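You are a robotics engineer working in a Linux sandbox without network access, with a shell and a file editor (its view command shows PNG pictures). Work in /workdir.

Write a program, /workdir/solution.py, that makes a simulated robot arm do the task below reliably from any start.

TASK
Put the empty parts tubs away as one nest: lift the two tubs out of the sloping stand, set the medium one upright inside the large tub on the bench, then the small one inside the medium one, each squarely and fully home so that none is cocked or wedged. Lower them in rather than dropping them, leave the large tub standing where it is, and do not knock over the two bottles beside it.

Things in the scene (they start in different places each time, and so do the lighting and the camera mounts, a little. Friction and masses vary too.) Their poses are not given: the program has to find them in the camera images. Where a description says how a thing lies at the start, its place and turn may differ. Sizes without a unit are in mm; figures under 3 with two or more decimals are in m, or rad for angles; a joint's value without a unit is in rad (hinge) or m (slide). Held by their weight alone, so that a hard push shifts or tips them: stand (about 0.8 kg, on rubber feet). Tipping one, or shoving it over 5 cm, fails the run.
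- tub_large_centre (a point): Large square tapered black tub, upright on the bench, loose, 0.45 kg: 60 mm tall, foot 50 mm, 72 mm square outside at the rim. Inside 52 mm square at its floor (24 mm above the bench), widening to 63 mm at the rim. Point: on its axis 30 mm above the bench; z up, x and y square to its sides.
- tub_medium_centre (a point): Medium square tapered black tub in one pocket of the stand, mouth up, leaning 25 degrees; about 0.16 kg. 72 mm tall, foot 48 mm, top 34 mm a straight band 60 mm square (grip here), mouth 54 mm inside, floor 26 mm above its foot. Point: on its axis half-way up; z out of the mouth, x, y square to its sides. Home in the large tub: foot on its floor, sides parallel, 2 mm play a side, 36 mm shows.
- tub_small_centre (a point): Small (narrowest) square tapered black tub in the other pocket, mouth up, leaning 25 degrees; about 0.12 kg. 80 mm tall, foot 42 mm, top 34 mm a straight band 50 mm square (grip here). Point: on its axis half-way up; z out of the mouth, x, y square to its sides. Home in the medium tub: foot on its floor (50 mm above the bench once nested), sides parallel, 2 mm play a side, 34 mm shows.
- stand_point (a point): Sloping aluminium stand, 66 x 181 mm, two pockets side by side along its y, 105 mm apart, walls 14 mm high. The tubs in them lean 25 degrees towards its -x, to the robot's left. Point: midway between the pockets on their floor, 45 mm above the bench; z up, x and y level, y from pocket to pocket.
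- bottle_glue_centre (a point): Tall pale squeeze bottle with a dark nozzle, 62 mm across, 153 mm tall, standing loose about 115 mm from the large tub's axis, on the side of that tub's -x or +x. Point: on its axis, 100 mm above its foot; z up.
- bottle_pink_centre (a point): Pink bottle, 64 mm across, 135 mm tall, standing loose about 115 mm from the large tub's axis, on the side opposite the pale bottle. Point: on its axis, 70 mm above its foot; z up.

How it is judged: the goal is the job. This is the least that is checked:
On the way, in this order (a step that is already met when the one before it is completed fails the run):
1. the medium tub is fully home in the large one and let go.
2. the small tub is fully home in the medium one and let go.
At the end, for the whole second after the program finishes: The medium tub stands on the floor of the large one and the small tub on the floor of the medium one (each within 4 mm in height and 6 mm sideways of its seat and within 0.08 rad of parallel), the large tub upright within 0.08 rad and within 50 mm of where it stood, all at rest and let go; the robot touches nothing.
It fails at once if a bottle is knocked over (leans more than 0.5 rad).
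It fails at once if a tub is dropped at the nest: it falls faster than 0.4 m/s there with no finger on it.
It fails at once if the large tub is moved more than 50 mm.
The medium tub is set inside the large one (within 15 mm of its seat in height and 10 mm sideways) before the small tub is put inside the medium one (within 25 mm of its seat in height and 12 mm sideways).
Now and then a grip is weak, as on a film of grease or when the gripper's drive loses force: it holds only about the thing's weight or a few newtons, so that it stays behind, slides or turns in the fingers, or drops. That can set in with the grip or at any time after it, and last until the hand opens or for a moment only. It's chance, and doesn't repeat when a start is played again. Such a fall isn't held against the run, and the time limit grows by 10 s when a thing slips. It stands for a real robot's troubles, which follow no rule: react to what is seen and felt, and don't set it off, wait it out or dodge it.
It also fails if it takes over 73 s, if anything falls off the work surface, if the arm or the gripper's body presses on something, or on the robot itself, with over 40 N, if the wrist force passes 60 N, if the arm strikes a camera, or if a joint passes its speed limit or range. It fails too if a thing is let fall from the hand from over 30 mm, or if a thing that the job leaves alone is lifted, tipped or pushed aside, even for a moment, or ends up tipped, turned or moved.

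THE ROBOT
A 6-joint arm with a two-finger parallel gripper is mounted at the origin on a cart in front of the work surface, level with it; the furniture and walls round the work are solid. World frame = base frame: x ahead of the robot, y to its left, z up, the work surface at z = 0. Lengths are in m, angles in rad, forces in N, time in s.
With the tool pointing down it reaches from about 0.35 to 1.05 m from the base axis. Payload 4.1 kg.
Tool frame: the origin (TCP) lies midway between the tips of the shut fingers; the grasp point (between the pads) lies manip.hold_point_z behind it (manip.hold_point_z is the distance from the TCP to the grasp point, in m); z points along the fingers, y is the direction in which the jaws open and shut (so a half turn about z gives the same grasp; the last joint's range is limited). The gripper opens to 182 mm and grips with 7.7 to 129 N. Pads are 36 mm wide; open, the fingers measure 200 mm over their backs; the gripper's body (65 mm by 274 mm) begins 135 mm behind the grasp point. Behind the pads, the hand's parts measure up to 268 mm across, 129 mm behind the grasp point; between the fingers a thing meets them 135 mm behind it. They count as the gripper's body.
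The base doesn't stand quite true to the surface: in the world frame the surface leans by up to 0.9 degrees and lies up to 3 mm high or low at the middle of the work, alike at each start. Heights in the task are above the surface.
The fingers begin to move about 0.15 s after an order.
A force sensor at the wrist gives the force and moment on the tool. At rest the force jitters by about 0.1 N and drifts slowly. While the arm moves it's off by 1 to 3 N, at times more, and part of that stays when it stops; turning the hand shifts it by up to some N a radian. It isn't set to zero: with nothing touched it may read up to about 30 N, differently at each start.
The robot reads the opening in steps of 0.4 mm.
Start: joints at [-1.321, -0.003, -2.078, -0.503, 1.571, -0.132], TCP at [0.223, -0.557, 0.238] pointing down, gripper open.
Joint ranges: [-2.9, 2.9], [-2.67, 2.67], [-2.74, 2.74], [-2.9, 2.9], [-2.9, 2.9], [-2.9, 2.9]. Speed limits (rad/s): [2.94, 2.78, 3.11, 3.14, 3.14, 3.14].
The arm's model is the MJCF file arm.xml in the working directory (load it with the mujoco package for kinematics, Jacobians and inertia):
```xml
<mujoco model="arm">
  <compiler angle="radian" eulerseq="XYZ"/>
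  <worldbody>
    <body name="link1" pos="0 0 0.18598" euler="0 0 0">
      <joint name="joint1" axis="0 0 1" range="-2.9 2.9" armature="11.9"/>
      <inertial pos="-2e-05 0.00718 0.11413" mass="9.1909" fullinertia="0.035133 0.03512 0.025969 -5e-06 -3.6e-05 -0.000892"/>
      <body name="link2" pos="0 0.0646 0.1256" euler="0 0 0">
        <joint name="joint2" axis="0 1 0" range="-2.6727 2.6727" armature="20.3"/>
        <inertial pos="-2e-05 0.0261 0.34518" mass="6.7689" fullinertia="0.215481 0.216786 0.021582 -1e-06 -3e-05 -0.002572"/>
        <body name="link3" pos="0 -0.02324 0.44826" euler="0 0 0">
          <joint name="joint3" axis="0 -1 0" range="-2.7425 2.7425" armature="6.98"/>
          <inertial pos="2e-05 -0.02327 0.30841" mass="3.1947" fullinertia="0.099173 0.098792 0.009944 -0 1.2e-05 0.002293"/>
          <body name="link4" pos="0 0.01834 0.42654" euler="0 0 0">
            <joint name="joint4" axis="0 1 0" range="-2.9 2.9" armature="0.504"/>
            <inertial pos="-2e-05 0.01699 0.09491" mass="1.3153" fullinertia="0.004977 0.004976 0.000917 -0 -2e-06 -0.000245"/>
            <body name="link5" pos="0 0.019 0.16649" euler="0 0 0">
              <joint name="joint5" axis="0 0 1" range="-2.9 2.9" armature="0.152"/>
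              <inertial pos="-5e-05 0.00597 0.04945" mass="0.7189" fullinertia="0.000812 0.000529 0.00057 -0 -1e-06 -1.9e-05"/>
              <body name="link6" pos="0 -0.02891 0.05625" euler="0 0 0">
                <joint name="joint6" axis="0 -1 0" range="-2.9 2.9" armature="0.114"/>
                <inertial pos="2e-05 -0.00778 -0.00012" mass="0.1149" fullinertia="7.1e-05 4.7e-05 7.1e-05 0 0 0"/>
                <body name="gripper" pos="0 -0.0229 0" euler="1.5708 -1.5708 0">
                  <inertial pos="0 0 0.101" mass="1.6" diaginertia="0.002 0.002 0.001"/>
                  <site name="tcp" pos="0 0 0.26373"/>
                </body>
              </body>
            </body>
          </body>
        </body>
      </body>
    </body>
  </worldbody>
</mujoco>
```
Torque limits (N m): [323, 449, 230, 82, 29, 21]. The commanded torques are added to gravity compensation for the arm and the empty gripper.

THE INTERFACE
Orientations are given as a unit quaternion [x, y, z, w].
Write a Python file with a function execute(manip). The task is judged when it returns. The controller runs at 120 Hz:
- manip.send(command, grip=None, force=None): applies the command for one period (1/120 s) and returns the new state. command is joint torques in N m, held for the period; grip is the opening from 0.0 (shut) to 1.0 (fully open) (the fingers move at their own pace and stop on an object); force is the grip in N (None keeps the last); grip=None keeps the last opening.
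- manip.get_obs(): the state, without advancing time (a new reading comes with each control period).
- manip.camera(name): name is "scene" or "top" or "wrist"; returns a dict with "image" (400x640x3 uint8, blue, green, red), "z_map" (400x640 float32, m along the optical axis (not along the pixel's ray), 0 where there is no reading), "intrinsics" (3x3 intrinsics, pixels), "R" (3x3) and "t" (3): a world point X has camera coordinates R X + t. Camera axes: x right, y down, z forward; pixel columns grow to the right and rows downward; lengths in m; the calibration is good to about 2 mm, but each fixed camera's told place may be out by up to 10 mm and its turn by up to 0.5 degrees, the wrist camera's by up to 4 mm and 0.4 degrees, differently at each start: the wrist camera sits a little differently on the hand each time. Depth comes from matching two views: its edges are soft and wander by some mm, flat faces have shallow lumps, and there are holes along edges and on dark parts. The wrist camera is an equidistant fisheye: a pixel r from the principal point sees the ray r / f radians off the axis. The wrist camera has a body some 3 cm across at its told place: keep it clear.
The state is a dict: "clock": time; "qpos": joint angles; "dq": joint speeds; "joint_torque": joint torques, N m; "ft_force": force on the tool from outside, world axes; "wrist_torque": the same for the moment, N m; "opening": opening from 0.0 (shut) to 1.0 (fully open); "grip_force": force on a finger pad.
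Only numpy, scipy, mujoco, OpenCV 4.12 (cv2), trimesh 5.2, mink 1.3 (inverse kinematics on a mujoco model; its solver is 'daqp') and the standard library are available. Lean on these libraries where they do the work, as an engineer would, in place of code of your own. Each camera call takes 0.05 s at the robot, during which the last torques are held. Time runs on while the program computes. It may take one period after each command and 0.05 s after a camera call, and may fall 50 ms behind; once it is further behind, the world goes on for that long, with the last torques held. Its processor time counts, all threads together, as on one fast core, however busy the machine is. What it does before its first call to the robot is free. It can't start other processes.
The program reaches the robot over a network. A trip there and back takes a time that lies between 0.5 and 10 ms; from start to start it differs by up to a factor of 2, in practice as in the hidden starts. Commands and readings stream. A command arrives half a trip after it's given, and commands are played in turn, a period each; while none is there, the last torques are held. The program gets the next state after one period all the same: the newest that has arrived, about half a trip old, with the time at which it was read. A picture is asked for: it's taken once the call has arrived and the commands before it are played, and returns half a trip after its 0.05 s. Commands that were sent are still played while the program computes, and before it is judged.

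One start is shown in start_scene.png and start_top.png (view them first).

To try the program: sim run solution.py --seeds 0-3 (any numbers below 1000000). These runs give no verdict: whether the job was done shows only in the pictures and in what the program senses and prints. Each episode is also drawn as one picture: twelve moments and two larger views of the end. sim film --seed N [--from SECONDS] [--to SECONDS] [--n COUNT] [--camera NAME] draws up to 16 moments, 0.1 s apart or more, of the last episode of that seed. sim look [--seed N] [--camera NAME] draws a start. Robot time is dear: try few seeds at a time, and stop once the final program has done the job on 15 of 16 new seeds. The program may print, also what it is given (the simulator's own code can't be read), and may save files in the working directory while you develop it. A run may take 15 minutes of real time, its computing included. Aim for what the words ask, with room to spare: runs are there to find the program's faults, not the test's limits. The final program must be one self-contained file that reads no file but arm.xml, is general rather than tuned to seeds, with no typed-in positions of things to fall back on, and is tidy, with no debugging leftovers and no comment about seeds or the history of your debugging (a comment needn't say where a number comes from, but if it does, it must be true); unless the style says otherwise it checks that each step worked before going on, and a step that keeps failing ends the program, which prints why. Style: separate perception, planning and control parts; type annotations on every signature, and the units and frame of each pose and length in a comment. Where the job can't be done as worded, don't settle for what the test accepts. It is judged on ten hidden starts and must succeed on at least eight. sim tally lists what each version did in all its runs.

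View /workdir/start_scene.png

View /workdir/start_top.png

```bash
cd /workdir; ls -la; cat arm.xml; sim --help; sim run --help; sim film --help; sim look --help; nproc; python -V
```

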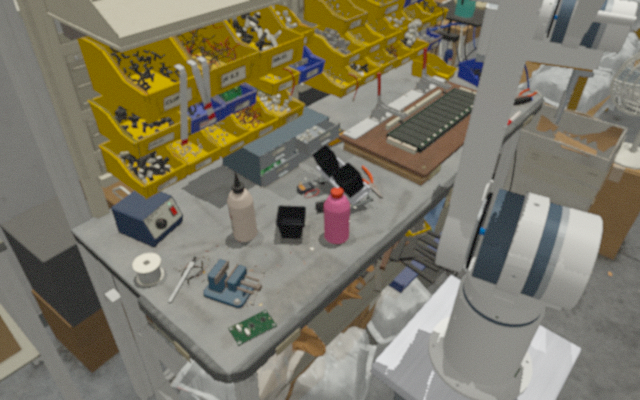

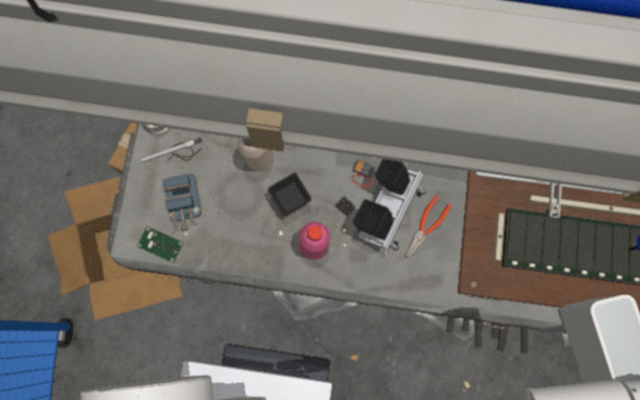

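```text
total 856
drwxr-xr-x  3 agent agent   4096 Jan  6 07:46 .
drwxr-xr-x 23 root  root    4096 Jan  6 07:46 ..
-rw-r--r--  1 agent agent   2097 Jan  1  1970 arm.xml
drwxr-xr-x  2 agent agent   4096 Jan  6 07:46 pics
-rw-r--r--  1 agent agent 441132 Jan  1  1970 start_scene.png
-rw-r--r--  1 agent agent 414482 Jan  1  1970 start_top.png
<mujoco model="arm">
  <compiler angle="radian" eulerseq="XYZ"/>
  <worldbody>
    <body name="link1" pos="0 0 0.18598" euler="0 0 0">
      <joint name="joint1" axis="0 0 1" range="-2.9 2.9" armature="11.9"/>
      <inertial pos="-2e-05 0.00718 0.11413" mass="9.1909" fullinertia="0.035133 0.03512 0.025969 -5e-06 -3.6e-05 -0.000892"/>
      <body name="link2" pos="0 0.0646 0.1256" euler="0 0 0">
        <joint name="joint2" axis="0 1 0" range="-2.6727 2.6727" armature="20.3"/>
        <inertial pos="-2e-05 0.0261 0.34518" mass="6.7689" fullinertia="0.215481 0.216786 0.021582 -1e-06 -3e-05 -0.002572"/>
        <body name="link3" pos="0 -0.02324 0.44826" euler="0 0 0">
          <joint name="joint3" axis="0 -1 0" range="-2.7425 2.7425" armature="6.98"/>
          <inertial pos="2e-05 -0.02327 0.30841" mass="3.1947" fullinertia="0.099173 0.098792 0.009944 -0 1.2e-05 0.002293"/>
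          <body name="link4" pos="0 0.01834 0.42654" euler="0 0 0">
            <joint name="joint4" axis="0 1 0" range="-2.9 2.9" armature="0.504"/>
            <inertial pos="-2e-05 0.01699 0.09491" mass="1.3153" fullinertia="0.004977 0.004976 0.000917 -0 -2e-06 -0.000245"/>
            <body name="link5" pos="0 0.019 0.16649" euler="0 0 0">
              <joint name="joint5" axis="0 0 1" range="-2.9 2.9" armature="0.152"/>
              <inertial pos="-5e-05 0.00597 0.04945" mass="0.7189" fullinertia="0.000812 0.000529 0.00057 -0 -1e-06 -1.9e-05"/>
              <body name="link6" pos="0 -0.02891 0.05625" euler="0 0 0">
                <joint name="joint6" axis="0 -1 0" range="-2.9 2.9" armature="0.114"/>
                <inertial pos="2e-05 -0.00778 -0.00012" mass="0.1149" fullinertia="7.1e-05 4.7e-05 7.1e-05 0 0 0"/>
                <body name="gripper" pos="0 -0.0229 0" euler="1.5708 -1.5708 0">
                  <inertial pos="0 0 0.101" mass="1.6" diaginertia="0.002 0.002 0.001"/>
                  <site name="tcp" pos="0 0 0.26373"/>
                </body>
              </body>
            </body>
          </body>
        </body>
      </body>
    </body>
  </worldbody>
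</mujoco>usage: sim [-h] {run,look,film,tally} ...

positional arguments:
  {run,look,film,tally}

options:
  -h, --help            show this help message and exit
usage: sim run [-h] [--seeds SEEDS] [--film] program

positional arguments:
  program

options:
  -h, --help     show this help message and exit
  --seeds SEEDS
  --film
usage: sim film [-h] [--seed SEED] [--from START] [--to STOP] [--n N]
                [--camera CAMERA]

options:
  -h, --help       show this help message and exit
  --seed SEED
  --from START
  --to STOP
  --n N
  --camera CAMERA
usage: sim look [-h] [--seed SEED] [--camera CAMERA]

options:
  -h, --help       show this help message and exit
  --seed SEED
  --camera CAMERA
4
Python 3.13.15
```

```bash
cd /workdir; for s in 1 2 3 4; do sim look --seed $s --camera top; done; sim look --seed 1 --camera wrist; ls pics
cat > grab.py <<'E'
import numpy as np, pickle, time, os
def execute(manip):
    o=manip.get_obs(); print(o, manip.hold_point_z, [a for a in dir(manip) if not a.startswith('_')])
    d={'obs':o}
    for c in ('scene','top','wrist'):
        d[c]=manip.camera(c); print(c,d[c]['intrinsics'],d[c]['R'],-d[c]['R'].T@d[c]['t'], d[c].keys())
    d['top2']=manip.camera('top')
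    os.makedirs('data',exist_ok=True)
    pickle.dump(d,open('data/g%d.pkl'%len(os.listdir('data')),'wb'))
E
sim run grab.py --seeds 0-0
```

```text
picture: /workdir/pics/look_1.png
picture: /workdir/pics/look_2.png
picture: /workdir/pics/look_3.png
picture: /workdir/pics/look_4.png
picture: /workdir/pics/look_5.png
look_1.png
look_2.png
look_3.png
look_4.png
look_5.png
seed 0: ran (1.5 s)
  peaks (forces smoothed over 0.04 s; joint_speed as a share of its limit): {'wrist_N': 0.05, 'joint_speed': 0.0}
  printed:
    {'clock': 0.0, 'qpos': array([-1.32150837, -0.00295983, -2.07835057, -0.50315974,  1.57079529,
           -0.131509  ]), 'dq': array([ 7.57036087e-04, -4.37851586e-04, -1.52949485e-03, -6.29740276e-04,
           -1.26009267e-03, -5.00988875e-05]), 'joint_torque': array([ 2.54509729e-01, -2.83968860e+01,  2.86896666e+01, -6.47496865e+00,
            2.08885737e-02,  3.07044177e-03]), 'ft_force': array([  5.59808205,  10.84724515, -18.17473148]), 'wrist_torque': array([ 0.35164961, -0.01717477,  0.09859796]), 'grip_force': 0.0, 'opening': 0.9989679402722881} 0.0115 ['Unreachable', 'camera', 'get_obs', 'hold_point_z', 'send']
    scene [[483.7263507    0.         315.78128245]
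     [  0.         483.7263507  194.20422789]
     [  0.           0.           1.        ]] [[-0.77894853 -0.62694095 -0.01357292]
     [-0.38999216  0.5012718  -0.77242003]
     [ 0.49106547 -0.59638211 -0.63496699]] [-0.09395597  0.61030693  0.84765601] dict_keys(['image', 'z_map', 'intrinsics', 'R', 't'])
    top [[639.55034145   0.         312.09549296]
     [  0.         639.55034145 193.84049319]
     [  0.           0.           1.        ]] [[-7.47010264e-03 -9.99972078e-01 -2.01415491e-04]
     [-9.81861193e-01  7.37296949e-03 -1.89457742e-01]
     [ 1.89453937e-01 -1.21750673e-03 -9.81888855e-01]] [ 0.27779701 -0.06384558  1.39125262] dict_keys(['image', 'z_map', 'intrinsics', 'R', 't'])
    wrist [[338.44222793   0.         319.47559638]
     [  0.         338.44222793 198.31761453]
     [  0.           0.           1.        ]] [[-9.28451597e-01 -3.71453215e-01 -3.74328121e-04]
     [-3.61338823e-01  9.02936075e-01  2.32681540e-01]
     [-8.60923118e-02  2.16168807e-01 -9.72552909e-01]] [ 0.26021266 -0.63154054  0.48204377] dict_keys(['image', 'z_map', 'intrinsics', 'R', 't'])
1 run
```

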